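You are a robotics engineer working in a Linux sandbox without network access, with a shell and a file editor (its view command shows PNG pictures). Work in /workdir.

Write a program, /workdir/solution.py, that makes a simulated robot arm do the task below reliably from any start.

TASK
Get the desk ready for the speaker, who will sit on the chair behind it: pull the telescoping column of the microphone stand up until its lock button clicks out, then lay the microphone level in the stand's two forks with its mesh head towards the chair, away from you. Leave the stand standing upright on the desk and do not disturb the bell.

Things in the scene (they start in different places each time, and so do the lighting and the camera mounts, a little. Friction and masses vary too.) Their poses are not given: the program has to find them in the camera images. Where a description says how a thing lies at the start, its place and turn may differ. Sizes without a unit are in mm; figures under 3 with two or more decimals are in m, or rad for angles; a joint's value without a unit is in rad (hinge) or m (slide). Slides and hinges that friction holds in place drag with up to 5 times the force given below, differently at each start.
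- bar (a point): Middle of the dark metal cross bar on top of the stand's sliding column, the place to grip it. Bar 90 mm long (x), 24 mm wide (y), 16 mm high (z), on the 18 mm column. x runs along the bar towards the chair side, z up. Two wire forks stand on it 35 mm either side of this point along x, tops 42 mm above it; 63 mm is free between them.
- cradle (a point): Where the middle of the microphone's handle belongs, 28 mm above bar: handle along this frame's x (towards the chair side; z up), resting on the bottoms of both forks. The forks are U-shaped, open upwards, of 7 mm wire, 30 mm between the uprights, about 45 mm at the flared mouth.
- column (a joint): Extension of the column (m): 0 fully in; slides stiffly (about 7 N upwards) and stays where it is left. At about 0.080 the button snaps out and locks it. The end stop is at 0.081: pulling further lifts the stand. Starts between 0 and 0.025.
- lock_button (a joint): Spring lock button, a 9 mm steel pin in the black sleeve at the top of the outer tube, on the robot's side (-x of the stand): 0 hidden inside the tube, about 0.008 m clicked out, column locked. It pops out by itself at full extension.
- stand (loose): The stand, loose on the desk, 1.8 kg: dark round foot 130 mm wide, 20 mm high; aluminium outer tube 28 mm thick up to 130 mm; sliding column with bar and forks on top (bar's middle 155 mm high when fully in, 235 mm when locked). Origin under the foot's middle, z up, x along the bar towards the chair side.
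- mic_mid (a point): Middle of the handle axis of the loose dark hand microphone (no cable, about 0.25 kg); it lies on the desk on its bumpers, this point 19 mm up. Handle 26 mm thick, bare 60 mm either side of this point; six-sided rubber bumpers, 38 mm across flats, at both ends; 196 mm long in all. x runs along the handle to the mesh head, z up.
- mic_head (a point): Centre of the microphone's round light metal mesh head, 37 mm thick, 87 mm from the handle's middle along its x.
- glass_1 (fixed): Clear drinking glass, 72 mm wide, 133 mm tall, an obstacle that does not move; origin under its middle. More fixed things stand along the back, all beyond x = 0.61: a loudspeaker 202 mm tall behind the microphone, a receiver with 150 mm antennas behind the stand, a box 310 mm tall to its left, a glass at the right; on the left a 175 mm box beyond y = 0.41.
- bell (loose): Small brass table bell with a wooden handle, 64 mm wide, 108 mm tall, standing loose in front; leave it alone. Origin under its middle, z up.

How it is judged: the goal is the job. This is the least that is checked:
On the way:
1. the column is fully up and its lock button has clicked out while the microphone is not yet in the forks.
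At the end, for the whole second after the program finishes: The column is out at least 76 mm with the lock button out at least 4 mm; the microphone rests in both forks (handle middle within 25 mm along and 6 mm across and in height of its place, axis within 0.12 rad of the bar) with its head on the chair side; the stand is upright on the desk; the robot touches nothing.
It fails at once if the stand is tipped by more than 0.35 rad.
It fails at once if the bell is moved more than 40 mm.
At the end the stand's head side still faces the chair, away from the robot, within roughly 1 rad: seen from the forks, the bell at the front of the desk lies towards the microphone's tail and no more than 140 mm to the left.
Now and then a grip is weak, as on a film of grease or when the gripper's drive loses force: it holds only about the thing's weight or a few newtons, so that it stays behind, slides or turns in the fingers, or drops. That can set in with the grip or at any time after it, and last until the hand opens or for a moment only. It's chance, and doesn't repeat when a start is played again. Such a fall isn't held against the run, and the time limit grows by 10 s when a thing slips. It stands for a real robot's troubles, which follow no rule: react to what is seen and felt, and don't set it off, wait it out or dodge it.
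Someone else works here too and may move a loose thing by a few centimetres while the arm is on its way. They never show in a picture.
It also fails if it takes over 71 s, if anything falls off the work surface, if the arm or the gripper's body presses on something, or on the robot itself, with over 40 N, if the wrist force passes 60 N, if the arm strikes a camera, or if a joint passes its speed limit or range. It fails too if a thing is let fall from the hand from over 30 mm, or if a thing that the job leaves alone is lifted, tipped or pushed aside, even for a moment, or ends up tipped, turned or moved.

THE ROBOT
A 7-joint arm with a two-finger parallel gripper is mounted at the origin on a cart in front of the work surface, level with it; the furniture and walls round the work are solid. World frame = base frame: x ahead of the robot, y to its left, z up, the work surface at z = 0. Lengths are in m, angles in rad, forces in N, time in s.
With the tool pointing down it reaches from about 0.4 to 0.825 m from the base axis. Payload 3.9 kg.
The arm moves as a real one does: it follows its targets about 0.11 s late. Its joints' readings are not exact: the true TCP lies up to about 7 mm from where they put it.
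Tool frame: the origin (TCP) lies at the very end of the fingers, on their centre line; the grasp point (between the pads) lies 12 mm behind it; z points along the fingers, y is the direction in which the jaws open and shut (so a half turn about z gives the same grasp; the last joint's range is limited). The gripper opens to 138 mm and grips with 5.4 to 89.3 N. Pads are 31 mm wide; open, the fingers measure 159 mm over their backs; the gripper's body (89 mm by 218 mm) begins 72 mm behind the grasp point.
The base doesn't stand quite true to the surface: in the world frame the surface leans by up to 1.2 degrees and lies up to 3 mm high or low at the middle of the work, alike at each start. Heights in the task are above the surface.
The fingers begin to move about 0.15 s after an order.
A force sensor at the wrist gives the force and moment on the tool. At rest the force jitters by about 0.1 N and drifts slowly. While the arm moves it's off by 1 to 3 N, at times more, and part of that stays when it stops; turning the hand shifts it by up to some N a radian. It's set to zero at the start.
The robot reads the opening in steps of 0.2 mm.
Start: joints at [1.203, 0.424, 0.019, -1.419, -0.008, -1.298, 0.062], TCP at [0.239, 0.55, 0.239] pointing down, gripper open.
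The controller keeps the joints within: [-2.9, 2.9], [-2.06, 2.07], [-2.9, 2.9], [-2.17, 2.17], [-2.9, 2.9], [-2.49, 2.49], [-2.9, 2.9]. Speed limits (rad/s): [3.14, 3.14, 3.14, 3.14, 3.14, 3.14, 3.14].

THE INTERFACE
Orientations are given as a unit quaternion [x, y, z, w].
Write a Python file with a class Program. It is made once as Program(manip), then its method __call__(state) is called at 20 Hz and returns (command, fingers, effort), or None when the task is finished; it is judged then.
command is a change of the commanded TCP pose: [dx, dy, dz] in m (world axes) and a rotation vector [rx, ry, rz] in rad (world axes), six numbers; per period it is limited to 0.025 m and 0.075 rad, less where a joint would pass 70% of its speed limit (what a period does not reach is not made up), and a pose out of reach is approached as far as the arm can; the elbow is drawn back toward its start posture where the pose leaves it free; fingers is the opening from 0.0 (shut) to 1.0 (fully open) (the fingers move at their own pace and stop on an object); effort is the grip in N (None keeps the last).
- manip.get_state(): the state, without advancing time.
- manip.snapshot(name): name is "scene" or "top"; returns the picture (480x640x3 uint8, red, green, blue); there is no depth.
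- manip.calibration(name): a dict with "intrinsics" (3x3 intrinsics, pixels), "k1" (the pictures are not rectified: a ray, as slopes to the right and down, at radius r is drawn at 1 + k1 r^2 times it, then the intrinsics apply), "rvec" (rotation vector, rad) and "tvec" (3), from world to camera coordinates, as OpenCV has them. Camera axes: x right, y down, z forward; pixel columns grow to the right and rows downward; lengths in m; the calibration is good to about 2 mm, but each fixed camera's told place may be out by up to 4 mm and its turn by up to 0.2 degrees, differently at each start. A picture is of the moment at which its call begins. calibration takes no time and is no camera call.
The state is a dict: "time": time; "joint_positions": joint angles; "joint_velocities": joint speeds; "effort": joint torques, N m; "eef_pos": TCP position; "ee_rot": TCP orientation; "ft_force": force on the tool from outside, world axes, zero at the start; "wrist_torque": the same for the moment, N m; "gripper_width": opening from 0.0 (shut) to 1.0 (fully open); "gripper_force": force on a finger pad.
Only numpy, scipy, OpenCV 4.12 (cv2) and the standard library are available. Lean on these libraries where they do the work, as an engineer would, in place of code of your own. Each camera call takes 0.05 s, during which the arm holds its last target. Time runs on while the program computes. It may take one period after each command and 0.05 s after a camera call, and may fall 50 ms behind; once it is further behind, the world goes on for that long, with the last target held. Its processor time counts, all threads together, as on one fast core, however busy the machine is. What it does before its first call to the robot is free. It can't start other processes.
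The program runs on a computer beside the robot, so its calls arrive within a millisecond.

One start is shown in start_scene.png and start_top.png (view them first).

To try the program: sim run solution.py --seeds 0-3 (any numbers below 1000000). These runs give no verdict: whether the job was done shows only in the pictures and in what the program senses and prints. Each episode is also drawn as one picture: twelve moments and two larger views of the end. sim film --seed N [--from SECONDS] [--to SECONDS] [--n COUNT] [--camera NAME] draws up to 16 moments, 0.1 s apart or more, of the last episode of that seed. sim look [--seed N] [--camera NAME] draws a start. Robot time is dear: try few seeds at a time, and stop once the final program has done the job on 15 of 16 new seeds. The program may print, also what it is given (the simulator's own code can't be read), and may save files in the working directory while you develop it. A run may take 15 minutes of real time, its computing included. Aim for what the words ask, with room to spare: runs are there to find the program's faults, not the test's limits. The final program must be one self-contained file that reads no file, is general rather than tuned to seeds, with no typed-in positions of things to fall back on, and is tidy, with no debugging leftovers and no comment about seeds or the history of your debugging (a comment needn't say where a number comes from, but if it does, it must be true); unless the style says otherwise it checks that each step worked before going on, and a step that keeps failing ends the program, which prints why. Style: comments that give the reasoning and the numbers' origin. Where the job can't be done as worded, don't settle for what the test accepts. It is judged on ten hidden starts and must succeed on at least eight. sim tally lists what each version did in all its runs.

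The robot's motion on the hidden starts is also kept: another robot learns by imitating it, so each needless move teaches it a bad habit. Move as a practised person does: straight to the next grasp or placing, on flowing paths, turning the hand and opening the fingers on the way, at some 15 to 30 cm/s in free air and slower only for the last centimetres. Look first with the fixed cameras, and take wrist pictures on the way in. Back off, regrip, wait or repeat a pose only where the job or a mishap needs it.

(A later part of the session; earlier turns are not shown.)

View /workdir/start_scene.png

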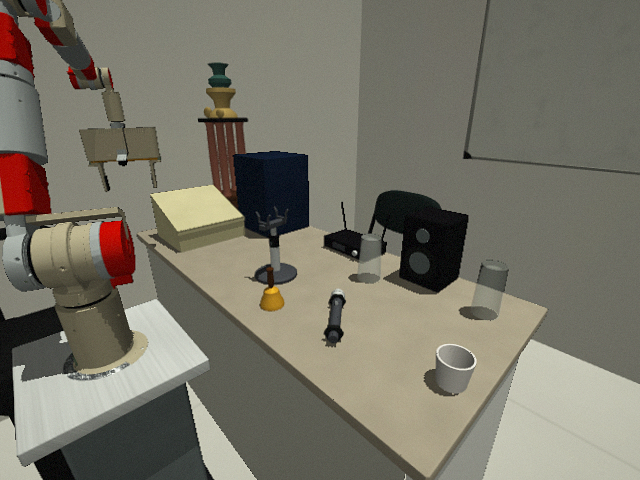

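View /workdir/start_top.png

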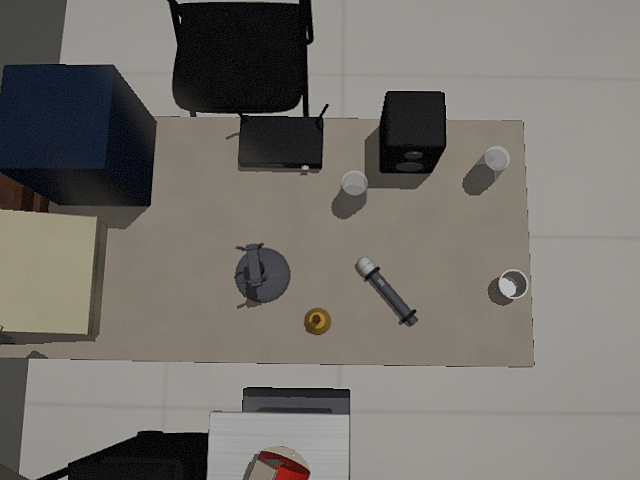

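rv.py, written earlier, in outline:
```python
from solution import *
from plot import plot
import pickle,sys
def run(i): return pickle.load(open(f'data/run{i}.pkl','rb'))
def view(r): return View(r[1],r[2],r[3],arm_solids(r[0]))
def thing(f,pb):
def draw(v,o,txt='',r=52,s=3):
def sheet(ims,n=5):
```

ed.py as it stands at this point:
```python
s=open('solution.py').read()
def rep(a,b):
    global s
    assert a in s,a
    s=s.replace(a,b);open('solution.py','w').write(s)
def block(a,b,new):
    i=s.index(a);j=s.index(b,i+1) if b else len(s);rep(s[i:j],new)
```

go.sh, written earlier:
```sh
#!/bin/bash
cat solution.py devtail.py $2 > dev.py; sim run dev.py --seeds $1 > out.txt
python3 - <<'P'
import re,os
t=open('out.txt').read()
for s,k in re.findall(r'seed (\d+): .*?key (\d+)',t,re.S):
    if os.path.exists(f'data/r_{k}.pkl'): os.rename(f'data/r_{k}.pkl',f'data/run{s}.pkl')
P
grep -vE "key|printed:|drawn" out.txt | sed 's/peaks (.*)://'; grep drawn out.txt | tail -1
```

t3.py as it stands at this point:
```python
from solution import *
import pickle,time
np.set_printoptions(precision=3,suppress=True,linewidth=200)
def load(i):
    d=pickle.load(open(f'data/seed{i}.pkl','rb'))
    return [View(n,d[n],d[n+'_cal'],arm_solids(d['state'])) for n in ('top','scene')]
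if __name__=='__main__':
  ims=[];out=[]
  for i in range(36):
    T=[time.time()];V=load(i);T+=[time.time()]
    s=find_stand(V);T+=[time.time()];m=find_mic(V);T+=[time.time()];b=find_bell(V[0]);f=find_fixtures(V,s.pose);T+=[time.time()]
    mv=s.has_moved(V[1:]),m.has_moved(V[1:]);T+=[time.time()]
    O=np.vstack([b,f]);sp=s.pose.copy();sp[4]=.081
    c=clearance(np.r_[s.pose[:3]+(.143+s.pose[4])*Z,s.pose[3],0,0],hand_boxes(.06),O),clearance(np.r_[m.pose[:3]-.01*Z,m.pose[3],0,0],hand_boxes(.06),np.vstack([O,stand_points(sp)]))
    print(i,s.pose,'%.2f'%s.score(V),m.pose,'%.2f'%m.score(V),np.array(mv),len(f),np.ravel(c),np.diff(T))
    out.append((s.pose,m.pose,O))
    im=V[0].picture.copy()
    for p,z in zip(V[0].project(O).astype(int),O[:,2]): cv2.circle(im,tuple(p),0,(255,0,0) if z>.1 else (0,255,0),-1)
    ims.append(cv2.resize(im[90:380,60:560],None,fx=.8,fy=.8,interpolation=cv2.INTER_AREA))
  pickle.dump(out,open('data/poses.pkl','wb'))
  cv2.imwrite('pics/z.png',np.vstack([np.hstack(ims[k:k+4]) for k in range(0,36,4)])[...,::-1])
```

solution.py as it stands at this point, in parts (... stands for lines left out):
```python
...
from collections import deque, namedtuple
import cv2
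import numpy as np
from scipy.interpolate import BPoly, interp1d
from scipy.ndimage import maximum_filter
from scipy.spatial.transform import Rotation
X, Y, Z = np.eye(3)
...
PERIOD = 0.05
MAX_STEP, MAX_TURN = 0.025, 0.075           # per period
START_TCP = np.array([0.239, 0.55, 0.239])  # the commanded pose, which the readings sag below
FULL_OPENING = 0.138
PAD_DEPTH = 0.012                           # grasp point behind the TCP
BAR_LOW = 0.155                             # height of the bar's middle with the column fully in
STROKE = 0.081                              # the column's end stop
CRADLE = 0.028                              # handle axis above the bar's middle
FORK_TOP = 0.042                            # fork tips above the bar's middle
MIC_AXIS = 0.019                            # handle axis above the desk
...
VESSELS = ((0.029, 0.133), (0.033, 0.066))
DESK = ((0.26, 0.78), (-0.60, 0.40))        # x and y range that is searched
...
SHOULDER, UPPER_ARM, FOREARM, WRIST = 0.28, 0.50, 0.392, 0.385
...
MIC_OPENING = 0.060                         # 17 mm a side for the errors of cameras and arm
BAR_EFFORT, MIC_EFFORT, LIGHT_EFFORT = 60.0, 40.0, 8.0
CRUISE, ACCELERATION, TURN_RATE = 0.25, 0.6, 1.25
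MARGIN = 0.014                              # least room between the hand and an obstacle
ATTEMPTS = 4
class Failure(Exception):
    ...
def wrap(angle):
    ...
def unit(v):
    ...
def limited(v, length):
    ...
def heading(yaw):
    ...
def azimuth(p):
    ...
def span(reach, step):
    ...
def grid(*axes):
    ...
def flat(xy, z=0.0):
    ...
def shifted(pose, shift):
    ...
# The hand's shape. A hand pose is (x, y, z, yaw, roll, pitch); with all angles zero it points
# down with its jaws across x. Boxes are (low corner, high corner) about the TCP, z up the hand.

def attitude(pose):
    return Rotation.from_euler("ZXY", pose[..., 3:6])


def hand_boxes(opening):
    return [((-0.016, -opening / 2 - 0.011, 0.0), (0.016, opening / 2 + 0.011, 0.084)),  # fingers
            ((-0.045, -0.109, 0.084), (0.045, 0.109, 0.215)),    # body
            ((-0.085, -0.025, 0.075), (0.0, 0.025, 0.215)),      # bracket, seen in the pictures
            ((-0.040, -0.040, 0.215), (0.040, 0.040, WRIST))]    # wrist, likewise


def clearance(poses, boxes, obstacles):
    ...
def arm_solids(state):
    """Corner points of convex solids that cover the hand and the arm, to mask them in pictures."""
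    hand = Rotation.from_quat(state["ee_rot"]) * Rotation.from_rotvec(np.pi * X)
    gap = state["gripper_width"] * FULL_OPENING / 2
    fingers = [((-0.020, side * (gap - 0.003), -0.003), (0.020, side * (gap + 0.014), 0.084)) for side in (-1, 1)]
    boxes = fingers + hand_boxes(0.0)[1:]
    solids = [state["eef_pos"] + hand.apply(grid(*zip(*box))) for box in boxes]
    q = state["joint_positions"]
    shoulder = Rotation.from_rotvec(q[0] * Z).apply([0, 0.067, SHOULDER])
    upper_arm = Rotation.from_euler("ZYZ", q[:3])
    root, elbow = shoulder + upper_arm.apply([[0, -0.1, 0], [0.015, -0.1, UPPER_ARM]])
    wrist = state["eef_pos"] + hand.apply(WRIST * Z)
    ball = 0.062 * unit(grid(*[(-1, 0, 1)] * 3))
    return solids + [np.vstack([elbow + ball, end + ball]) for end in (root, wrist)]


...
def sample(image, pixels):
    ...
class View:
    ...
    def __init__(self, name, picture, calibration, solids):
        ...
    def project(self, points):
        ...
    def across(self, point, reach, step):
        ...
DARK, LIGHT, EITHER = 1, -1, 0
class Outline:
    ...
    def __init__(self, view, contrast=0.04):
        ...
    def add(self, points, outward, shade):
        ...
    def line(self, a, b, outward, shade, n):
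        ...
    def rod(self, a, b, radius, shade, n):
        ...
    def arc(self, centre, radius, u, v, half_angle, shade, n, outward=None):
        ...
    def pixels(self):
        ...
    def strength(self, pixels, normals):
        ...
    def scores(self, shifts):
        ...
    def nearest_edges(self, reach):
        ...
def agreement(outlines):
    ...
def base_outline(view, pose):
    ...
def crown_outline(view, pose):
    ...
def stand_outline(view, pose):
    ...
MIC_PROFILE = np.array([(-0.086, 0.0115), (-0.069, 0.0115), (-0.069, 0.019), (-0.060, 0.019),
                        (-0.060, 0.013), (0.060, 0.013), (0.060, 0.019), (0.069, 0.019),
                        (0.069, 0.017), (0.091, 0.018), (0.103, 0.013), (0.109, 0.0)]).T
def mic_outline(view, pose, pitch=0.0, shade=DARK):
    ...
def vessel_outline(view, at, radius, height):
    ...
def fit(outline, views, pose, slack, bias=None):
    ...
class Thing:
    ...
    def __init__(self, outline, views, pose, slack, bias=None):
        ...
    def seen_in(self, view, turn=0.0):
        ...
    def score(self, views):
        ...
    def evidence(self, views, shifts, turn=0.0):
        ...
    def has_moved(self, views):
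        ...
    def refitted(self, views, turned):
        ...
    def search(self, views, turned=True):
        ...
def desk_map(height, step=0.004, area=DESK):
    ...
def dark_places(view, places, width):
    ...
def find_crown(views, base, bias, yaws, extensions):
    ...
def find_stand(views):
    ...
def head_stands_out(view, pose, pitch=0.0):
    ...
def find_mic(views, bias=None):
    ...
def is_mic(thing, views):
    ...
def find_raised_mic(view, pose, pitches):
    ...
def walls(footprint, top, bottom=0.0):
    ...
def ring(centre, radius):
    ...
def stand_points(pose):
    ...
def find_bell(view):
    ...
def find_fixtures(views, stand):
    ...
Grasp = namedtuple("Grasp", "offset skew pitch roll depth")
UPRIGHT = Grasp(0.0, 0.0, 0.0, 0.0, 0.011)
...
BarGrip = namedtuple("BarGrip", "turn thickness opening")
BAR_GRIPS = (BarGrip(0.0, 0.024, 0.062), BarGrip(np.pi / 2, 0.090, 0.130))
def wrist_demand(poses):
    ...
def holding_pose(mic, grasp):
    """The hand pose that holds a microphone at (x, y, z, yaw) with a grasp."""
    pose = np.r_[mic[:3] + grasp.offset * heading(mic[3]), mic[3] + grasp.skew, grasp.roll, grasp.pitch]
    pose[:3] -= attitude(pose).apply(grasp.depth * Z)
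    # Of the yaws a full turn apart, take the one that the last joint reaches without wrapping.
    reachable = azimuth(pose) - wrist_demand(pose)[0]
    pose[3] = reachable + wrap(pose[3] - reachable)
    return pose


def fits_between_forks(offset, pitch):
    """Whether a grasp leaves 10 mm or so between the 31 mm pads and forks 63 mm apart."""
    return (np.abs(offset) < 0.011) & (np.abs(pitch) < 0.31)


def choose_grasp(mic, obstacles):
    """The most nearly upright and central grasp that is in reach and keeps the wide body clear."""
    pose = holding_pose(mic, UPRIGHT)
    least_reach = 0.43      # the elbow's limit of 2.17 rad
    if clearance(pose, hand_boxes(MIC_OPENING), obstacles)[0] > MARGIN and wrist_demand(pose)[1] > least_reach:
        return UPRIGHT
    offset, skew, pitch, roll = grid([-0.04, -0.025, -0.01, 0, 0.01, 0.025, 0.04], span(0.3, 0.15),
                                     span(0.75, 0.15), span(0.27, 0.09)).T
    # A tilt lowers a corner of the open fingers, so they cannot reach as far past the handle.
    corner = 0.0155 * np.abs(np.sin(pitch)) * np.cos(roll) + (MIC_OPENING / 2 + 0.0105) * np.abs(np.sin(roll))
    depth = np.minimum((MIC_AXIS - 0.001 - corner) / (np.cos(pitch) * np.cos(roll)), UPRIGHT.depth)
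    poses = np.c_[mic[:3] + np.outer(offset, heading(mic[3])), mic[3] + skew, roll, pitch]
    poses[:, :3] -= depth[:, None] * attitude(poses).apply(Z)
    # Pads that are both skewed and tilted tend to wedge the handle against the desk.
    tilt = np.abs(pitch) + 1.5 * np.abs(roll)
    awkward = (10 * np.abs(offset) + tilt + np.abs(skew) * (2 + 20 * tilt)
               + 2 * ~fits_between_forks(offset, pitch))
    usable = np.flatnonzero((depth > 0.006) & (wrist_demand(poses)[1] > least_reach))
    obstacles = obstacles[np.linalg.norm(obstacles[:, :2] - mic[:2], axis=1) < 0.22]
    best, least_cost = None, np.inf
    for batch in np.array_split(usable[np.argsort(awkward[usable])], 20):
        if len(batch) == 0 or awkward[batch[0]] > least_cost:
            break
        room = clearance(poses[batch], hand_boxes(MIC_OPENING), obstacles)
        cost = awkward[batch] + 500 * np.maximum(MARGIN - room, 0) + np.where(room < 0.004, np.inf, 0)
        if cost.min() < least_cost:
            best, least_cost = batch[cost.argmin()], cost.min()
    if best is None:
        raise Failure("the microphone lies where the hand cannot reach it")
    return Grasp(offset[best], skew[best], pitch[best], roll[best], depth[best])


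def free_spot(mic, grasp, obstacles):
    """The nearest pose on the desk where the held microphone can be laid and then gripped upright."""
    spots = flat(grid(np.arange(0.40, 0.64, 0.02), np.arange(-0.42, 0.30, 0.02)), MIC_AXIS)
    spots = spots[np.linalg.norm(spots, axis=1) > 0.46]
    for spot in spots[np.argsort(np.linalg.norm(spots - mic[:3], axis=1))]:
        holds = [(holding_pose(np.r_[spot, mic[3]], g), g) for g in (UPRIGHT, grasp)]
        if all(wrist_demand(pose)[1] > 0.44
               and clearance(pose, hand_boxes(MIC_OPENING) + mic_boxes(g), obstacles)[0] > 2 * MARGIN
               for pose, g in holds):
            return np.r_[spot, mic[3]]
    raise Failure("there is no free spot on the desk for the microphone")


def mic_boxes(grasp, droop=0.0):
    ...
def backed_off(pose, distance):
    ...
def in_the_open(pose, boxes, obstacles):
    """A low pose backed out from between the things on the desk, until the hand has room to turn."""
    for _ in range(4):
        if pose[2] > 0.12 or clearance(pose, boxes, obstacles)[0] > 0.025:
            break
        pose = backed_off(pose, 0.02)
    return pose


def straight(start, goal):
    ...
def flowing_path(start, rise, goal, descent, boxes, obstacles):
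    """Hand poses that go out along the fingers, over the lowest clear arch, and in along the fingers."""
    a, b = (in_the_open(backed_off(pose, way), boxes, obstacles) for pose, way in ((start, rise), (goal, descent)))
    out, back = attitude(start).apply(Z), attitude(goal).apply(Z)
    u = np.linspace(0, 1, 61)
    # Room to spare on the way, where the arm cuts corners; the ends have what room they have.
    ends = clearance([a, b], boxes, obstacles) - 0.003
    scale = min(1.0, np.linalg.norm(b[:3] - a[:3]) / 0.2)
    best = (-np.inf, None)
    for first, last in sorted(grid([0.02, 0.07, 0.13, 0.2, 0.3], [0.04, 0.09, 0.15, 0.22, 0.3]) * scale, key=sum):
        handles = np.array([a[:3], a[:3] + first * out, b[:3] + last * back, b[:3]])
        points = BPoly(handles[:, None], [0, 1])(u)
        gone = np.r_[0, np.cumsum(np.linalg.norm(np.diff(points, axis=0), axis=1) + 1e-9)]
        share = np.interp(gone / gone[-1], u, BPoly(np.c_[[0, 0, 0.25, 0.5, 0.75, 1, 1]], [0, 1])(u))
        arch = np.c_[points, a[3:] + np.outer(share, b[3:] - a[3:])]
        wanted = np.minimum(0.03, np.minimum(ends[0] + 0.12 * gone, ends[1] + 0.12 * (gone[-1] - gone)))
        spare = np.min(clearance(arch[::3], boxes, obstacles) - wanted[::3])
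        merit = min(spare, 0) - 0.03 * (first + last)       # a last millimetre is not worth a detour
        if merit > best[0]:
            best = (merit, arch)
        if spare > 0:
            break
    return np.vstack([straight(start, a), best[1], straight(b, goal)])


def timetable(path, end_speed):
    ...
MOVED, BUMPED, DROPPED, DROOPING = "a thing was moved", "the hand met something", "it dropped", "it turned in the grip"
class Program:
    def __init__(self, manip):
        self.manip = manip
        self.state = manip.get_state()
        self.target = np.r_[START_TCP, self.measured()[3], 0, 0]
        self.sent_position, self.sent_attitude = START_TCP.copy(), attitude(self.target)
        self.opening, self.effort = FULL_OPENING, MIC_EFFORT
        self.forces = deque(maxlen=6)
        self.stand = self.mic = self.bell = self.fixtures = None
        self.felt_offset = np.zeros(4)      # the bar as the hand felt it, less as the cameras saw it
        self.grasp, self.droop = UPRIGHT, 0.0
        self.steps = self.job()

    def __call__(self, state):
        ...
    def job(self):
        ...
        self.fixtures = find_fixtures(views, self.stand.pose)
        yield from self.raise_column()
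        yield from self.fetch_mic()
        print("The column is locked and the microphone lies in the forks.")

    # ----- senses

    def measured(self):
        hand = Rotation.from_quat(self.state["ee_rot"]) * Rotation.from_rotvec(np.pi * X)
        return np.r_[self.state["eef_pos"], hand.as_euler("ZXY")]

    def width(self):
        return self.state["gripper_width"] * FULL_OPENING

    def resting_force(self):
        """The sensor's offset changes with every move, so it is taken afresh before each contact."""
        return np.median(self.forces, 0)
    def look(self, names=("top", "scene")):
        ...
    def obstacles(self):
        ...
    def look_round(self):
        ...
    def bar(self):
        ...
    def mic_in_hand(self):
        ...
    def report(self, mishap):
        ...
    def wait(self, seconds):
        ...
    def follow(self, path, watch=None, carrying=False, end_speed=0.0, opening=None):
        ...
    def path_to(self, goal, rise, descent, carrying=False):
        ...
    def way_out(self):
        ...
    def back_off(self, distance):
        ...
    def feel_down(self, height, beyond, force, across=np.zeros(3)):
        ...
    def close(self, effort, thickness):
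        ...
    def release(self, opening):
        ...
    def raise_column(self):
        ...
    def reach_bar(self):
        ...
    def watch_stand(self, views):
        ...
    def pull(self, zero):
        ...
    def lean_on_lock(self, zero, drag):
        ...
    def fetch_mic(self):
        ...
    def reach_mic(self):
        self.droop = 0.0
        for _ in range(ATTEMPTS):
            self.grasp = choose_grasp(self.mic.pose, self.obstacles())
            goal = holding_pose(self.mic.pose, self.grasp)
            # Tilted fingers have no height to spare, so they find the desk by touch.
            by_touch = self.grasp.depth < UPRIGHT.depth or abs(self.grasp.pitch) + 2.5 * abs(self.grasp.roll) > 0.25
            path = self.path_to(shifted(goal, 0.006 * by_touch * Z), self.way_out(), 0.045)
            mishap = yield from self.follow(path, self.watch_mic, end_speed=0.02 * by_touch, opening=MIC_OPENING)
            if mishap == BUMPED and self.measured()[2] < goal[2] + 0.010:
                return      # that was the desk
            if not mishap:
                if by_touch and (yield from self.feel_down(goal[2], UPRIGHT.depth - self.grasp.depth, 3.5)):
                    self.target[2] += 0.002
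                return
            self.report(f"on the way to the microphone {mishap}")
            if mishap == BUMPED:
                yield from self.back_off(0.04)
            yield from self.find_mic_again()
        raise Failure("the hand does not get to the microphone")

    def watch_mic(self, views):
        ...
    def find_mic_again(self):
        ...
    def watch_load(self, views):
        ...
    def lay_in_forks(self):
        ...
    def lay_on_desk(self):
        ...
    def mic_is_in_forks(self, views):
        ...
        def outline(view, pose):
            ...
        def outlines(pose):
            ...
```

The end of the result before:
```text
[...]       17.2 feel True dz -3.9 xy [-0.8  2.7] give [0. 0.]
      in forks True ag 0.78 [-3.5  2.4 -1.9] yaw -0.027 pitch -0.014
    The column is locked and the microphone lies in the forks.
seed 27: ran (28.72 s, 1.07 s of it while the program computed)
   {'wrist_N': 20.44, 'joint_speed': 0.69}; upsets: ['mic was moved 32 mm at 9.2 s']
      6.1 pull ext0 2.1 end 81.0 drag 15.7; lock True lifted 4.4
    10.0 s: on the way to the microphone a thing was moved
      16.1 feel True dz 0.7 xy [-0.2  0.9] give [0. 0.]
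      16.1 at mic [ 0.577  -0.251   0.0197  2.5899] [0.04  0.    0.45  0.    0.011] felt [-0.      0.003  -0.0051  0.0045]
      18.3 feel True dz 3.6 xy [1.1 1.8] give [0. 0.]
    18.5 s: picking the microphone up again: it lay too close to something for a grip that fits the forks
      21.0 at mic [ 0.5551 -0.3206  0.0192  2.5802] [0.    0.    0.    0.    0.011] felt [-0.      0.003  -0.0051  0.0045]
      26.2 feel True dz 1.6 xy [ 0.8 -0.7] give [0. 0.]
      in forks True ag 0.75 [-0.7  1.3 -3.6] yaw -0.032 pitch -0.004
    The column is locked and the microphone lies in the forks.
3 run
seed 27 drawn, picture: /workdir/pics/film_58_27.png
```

```bash
cd /workdir; export OMP_NUM_THREADS=1; python3 - <<'E'
from rv import *
L=run(27)[0];print(L[(L[:,0]>9)&(L[:,0]<17)][::20][:,[0,4,17,21]].T)
from ed import *
block("    pose[:3] -= attitude(pose).apply(grasp.depth * Z)","def fits_between",'''    return backed_off(pose, -grasp.depth)


def unwound(mic, hand_yaw):
    """Of the microphone's yaws a full turn apart, the one the wrist reaches best.

    The last joint ends at 2.9 rad and a swing of the elbow adds some 0.4 rad, so near a half turn
    both ways round will do, and a hand that is already on its way keeps its direction.
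    """
    nearest = hand_yaw + wrap(mic[3] - hand_yaw)
    if abs(nearest - hand_yaw) < 2.0 and abs(nearest - azimuth(mic)) < 3.25:
        return nearest
    return azimuth(mic) + wrap(mic[3] - azimuth(mic))


''')
rep("""            self.grasp = choose_grasp(""","""            self.mic.pose[3] = unwound(self.mic.pose, self.target[3])
            self.grasp = choose_grasp(""")
block("    # Pads that are both skewed","    obstacles = obstacles[np.linalg",'''    twist, reach = wrist_demand(poses)
    upright_twist = azimuth(mic) - mic[3]
    overtwist = np.maximum(np.abs(upright_twist + wrap(twist - upright_twist)) - 2.9, 0)
    # Pads that are both skewed and tilted tend to wedge the handle against the desk.
    tilt = np.abs(pitch) + 1.5 * np.abs(roll)
    awkward = (10 * np.abs(offset) + tilt + np.abs(skew) * (2 + 20 * tilt) + 2 * overtwist
               + 2 * ~fits_between_forks(offset, pitch))
    usable = np.flatnonzero((depth > 0.006) & (reach > least_reach) & (overtwist < 0.4))
''')
block("        holds = [(holding_pose(np.r_[spot","    raise Failure(\"there is no free",'''        lying = np.r_[spot, np.clip(mic[3], azimuth(spot) - 2.7, azimuth(spot) + 2.7)]
        holds = [(holding_pose(lying, g), g) for g in (UPRIGHT, grasp)]
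        if all(wrist_demand(pose)[1] > 0.44
               and clearance(pose, hand_boxes(MIC_OPENING) + mic_boxes(g), obstacles)[0] > 2 * MARGIN
               for pose, g in holds):
            return lying
''')
rep('''        self.target = np.r_[START_TCP, self.measured()[3], 0, 0]
''','''        self.target = np.r_[START_TCP, measured_attitude(self.state).as_euler("ZXY")[0], 0, 0]
''')
block("    def measured(self)","    def width",'''    def measured(self):
        angles = measured_attitude(self.state).as_euler("ZXY")
        return np.r_[self.state["eef_pos"], self.target[3:] + wrap(angles - self.target[3:])]

''')
rep('''    hand = Rotation.from_quat(state["ee_rot"]) * Rotation.from_rotvec(np.pi * X)
''','''    hand = measured_attitude(state)
''')
rep("def hand_boxes(",'''def measured_attitude(state):
    return Rotation.from_quat(state["ee_rot"]) * Rotation.from_rotvec(np.pi * X)


def hand_boxes(''')
block("        spare = np.min(clearance(arch","    return np.vstack([straight(start, a)",'''        shortfall = np.max(wanted[::2] - clearance(arch[::2], boxes, obstacles), initial=0)
        cost = (shortfall / 0.012) ** 2 + first + last      # a last millimetre is not worth a detour
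        if cost < best[0]:
            best = (cost, arch)
''')
rep("best = (-np.inf, None)","best = (np.inf, None)")
rep("""        handles = np.array(""","""        if first + last > best[0]:
            break
        handles = np.array(""")
rep("""    for _ in range(4):
        if pose[2] > 0.12 or clearance(pose, boxes, obstacles)[0] > 0.025:
            break
        pose = backed_off(pose, 0.02)
""","""    while pose[2] < 0.14 and clearance([pose, backed_off(pose, 0.03)], boxes, obstacles).min() < 0.025:
        pose = backed_off(pose, 0.02)
""")
E
cat > t5.py <<'E'
from rv import *
import time
R=[]
for i,(s,m,O) in enumerate(pickle.load(open('data/poses.pkl','rb'))):
  for k in range(6):
    m2=shifted(m,.03*(k>0)*heading(k*1.257));m2[3]=unwound(m2,s[3])
    s2=s.copy();s2[4]=.081;O2=np.vstack([O,stand_points(s2)])
    try: g=choose_grasp(m2,O2)
    except Failure: print(i,k,'fail');continue
    h=holding_pose(m2,g);B=hand_boxes(.06);out=[]
    for a,r,b,d,bx,o in((np.r_[s[:2],.224,s[3],0,0],.064,h,.045,B,O2),(h,.037,np.r_[s[:2],.283,s[3],0,g.pitch],.02,hand_boxes(.026)+mic_boxes(g),O2)):
        t=time.time();p=flowing_path(a,r,b,d,bx,o);tt=timetable(p,0);out+=[time.time()-t,tt.x[-1],p[:,2].max(),clearance(p[12:-12],bx,o).min(),clearance(p[12:],bx,O).min()]
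    if fits_between_forks(g.offset,g.pitch): R.append(out)
    else: out[8]=out[9]=1
    if min(out[3:5]+out[8:10])<.009: print(i,k,np.array(g),np.array(out))
print(np.min(R,0),np.mean(R,0),np.max(R,0),sep='\n')
E
python3 t5.py; ./go.sh 100-107
```

```text
[[ 9.025 10.367 11.367 12.367 13.367 14.417 15.517 16.517]
 [-1.803 -2.619 -1.405 -0.155  1.095  2.397  2.59   2.59 ]
 [-0.281 -0.343  0.002  0.237  0.291  0.164 -0.198 -0.227]
 [ 1.169  1.857  0.97   0.124 -0.737 -1.76  -2.52  -2.636]]
0 5 [0.01  0.    0.    0.    0.011] [0.012 3.472 0.346 0.01  0.021 0.015 3.209 0.324 0.004 0.004]
1 5 [0.    0.    0.    0.    0.011] [0.012 3.321 0.322 0.01  0.071 0.006 3.501 0.324 0.004 0.004]
6 1 [0.04  0.    0.45  0.09  0.009] [0.004 3.974 0.304 0.004 0.001 0.005 3.732 0.32  1.    1.   ]
19 1 [0.01  0.    0.3   0.    0.011] [0.006 3.623 0.318 0.01  0.022 0.04  3.415 0.368 0.008 0.024]
26 1 [-0.01   0.    -0.3    0.     0.011] [0.005 3.176 0.308 0.01  0.015 0.007 2.981 0.327 0.007 0.036]
27 1 fail
27 2 [0.04  0.    0.45  0.09  0.009] [0.009 4.159 0.314 0.    0.017 0.02  4.162 0.394 1.    1.   ]
27 4 [-0.01  -0.3    0.    -0.27   0.007] [0.006 4.297 0.323 0.01  0.008 0.008 3.872 0.324 0.01  0.029]
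27 5 fail
33 1 [0.    0.    0.    0.    0.011] [0.013 3.938 0.305 0.01  0.045 0.01  4.012 0.328 0.008 0.008]
[0.004 2.853 0.3   0.01  0.008 0.004 2.577 0.311 0.004 0.004]
[0.008 3.745 0.316 0.01  0.05  0.013 3.501 0.329 0.014 0.044]
[0.019 5.839 0.382 0.01  0.108 0.066 5.253 0.437 0.014 0.091]
seed 100: ran (25.68 s, 1.53 s of it while the program computed)
   {'wrist_N': 18.97, 'joint_speed': 0.56}
      5.5 pull ext0 18.9 end 83.1 drag 15.1; lock True lifted 4.6
    9.7 s: on the way to the microphone a thing was moved
    10.5 s: on the way to the microphone a thing was moved
    11.5 s: on the way to the microphone a thing was moved
      12.5 feel True dz 0.4 xy [-0.5  0.4] give [0. 0.]
      12.5 at mic [ 0.519  -0.1882  0.0176  2.2207] [0.04  0.    0.3   0.    0.011] felt [ 0.0036  0.0079 -0.0035  0.0055]
      15.0 feel True dz 0.8 xy [ 1.3 -0.2] give [0. 0.]
    15.2 s: picking the microphone up again: it lay too close to something for a grip that fits the forks
    17.2 s: on the way to the microphone a thing was moved
      18.0 at mic [ 0.4998 -0.3006  0.0187  2.3247] [0.    0.    0.    0.    0.011] felt [ 0.0036  0.0079 -0.0035  0.0055]
      23.2 feel True dz -3.2 xy [-0.2  0.2] give [0. 0.]
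      in forks True ag 0.80 [ 2.5 -3.7 -1.8] yaw -0.007 pitch -0.001
    The column is locked and the microphone lies in the forks.
seed 101: ran (16.79 s, 0.89 s of it while the program computed)
   {'wrist_N': 17.8, 'joint_speed': 0.4}
      5.8 pull ext0 16.1 end 81.1 drag 16.1; lock True lifted 4.2
      10.2 at mic [ 0.3939 -0.1527  0.0189  1.0778] [-0.01   0.     0.     0.     0.011] felt [-0.0008  0.0025 -0.0055  0.0011]
      14.3 feel True dz 4.3 xy [ 0.3 -0.1] give [0. 0.]
      in forks True ag 0.76 [ 5.6  0.5 -3. ] yaw -0.006 pitch -0.000
    The column is locked and the microphone lies in the forks.
seed 102: ran (17.97 s, 0.92 s of it while the program computed)
   {'wrist_N': 18.32, 'joint_speed': 0.43}; upsets: ['mic was moved 26 mm at 9.1 s']
      6.2 pull ext0 4.9 end 83.2 drag 15.3; lock True lifted 4.5
    9.9 s: on the way to the microphone a thing was moved
      11.4 at mic [ 0.4508 -0.1908  0.0189 -0.8035] [0.    0.    0.    0.    0.011] felt [-0.0013  0.0007 -0.0034  0.001 ]
      15.5 feel True dz 3.7 xy [0.9 0. ] give [0. 0.]
      in forks True ag 0.81 [ 5.9  1.8 -1.5] yaw -0.019 pitch 0.004
    The column is locked and the microphone lies in the forks.
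seed 103: ran (17.82 s, 1.07 s of it while the program computed)
   {'wrist_N': 18.75, 'joint_speed': 0.3}; upsets: ['mic was moved 18 mm at 8.6 s']
      5.8 pull ext0 4.7 end 82.5 drag 15.7; lock True lifted 4.6
    9.0 s: on the way to the microphone a thing was moved
      10.9 at mic [ 0.4869 -0.2694  0.0177  0.878 ] [0.    0.    0.    0.    0.011] felt [-0.0007 -0.0013 -0.0033  0.0017]
      15.3 feel True dz -0.3 xy [0.2 0.3] give [0. 0.]
      in forks True ag 0.77 [-0.9  0.  -0.3] yaw 0.002 pitch -0.007
    The column is locked and the microphone lies in the forks.
seed 104: ran (26.33 s, 0.93 s of it while the program computed)
   {'wrist_N': 19.15, 'joint_speed': 0.48}
      6.0 pull ext0 6.1 end 83.5 drag 16.2; lock True lifted 5.3
      11.6 at mic [ 0.5038 -0.2511  0.0187  2.6741] [0.    0.    0.    0.    0.011] felt [ 0.0012  0.0044 -0.0033 -0.0025]
      17.8 feel True dz -1.4 xy [-0.2  0.4] give [0. 0.]
    18.1 s: picking the microphone up again: it turned in the grip
      19.9 at mic [ 0.5263 -0.1285  0.0186  0.5294] [0.    0.    0.    0.    0.011] felt [ 0.0012  0.0044 -0.0033 -0.0025]
      23.8 feel True dz 1.5 xy [ 0.2 -0.2] give [0. 0.]
      in forks True ag 0.83 [10.1  4.8 -2.7] yaw -0.038 pitch -0.002
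    The column is locked and the microphone lies in the forks.
seed 105: ran (19.39 s, 0.94 s of it while the program computed)
   {'wrist_N': 17.55, 'joint_speed': 0.44}; upsets: ['mic was moved 29 mm at 9.4 s']
      5.7 pull ext0 20.1 end 83.5 drag 12.0; lock True lifted 3.4
    10.2 s: on the way to the microphone a thing was moved
      11.6 at mic [ 0.5646 -0.345   0.0196  1.5457] [0.    0.    0.    0.    0.011] felt [-0.0067 -0.0005 -0.0014  0.0034]
      16.8 feel True dz -4.2 xy [0.4 0.3] give [0. 0.]
      in forks True ag 0.68 [-7.5  0.7 -0.4] yaw -0.007 pitch -0.006
    The column is locked and the microphone lies in the forks.
seed 106: ran (17.02 s, 0.82 s of it while the program computed)
   {'wrist_N': 19.92, 'joint_speed': 0.15}
      6.0 pull ext0 17.9 end 82.3 drag 16.3; lock True lifted 4.5
      10.3 at mic [ 0.493  -0.31    0.0196 -0.1201] [0.    0.    0.    0.    0.011] felt [-0.0012  0.006  -0.0039  0.0006]
      14.5 feel True dz -0.7 xy [0.2 0.1] give [-0. -0.]
      in forks True ag 0.75 [ 1.5  0.6 -4.1] yaw -0.004 pitch 0.000
    The column is locked and the microphone lies in the forks.
seed 107: ran (17.96 s, 1.01 s of it while the program computed)
   {'wrist_N': 18.86, 'joint_speed': 0.34}
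      5.6 pull ext0 22.2 end 82.2 drag 15.8; lock True lifted 4.8
      10.0 at mic [ 0.4145 -0.2828  0.019  -0.8419] [0.    0.    0.    0.    0.011] felt [-0.0026  0.0062 -0.0037  0.0015]
    12.7 s: on the way to the forks the hand met something
      15.4 feel True dz 0.9 xy [0.1 0.4] give [0. 0.]
      in forks True ag 0.82 [-1.   1.6 -2.3] yaw -0.002 pitch -0.009
    The column is locked and the microphone lies in the forks.
8 run
seed 107 drawn, picture: /workdir/pics/film_66_107.png
```

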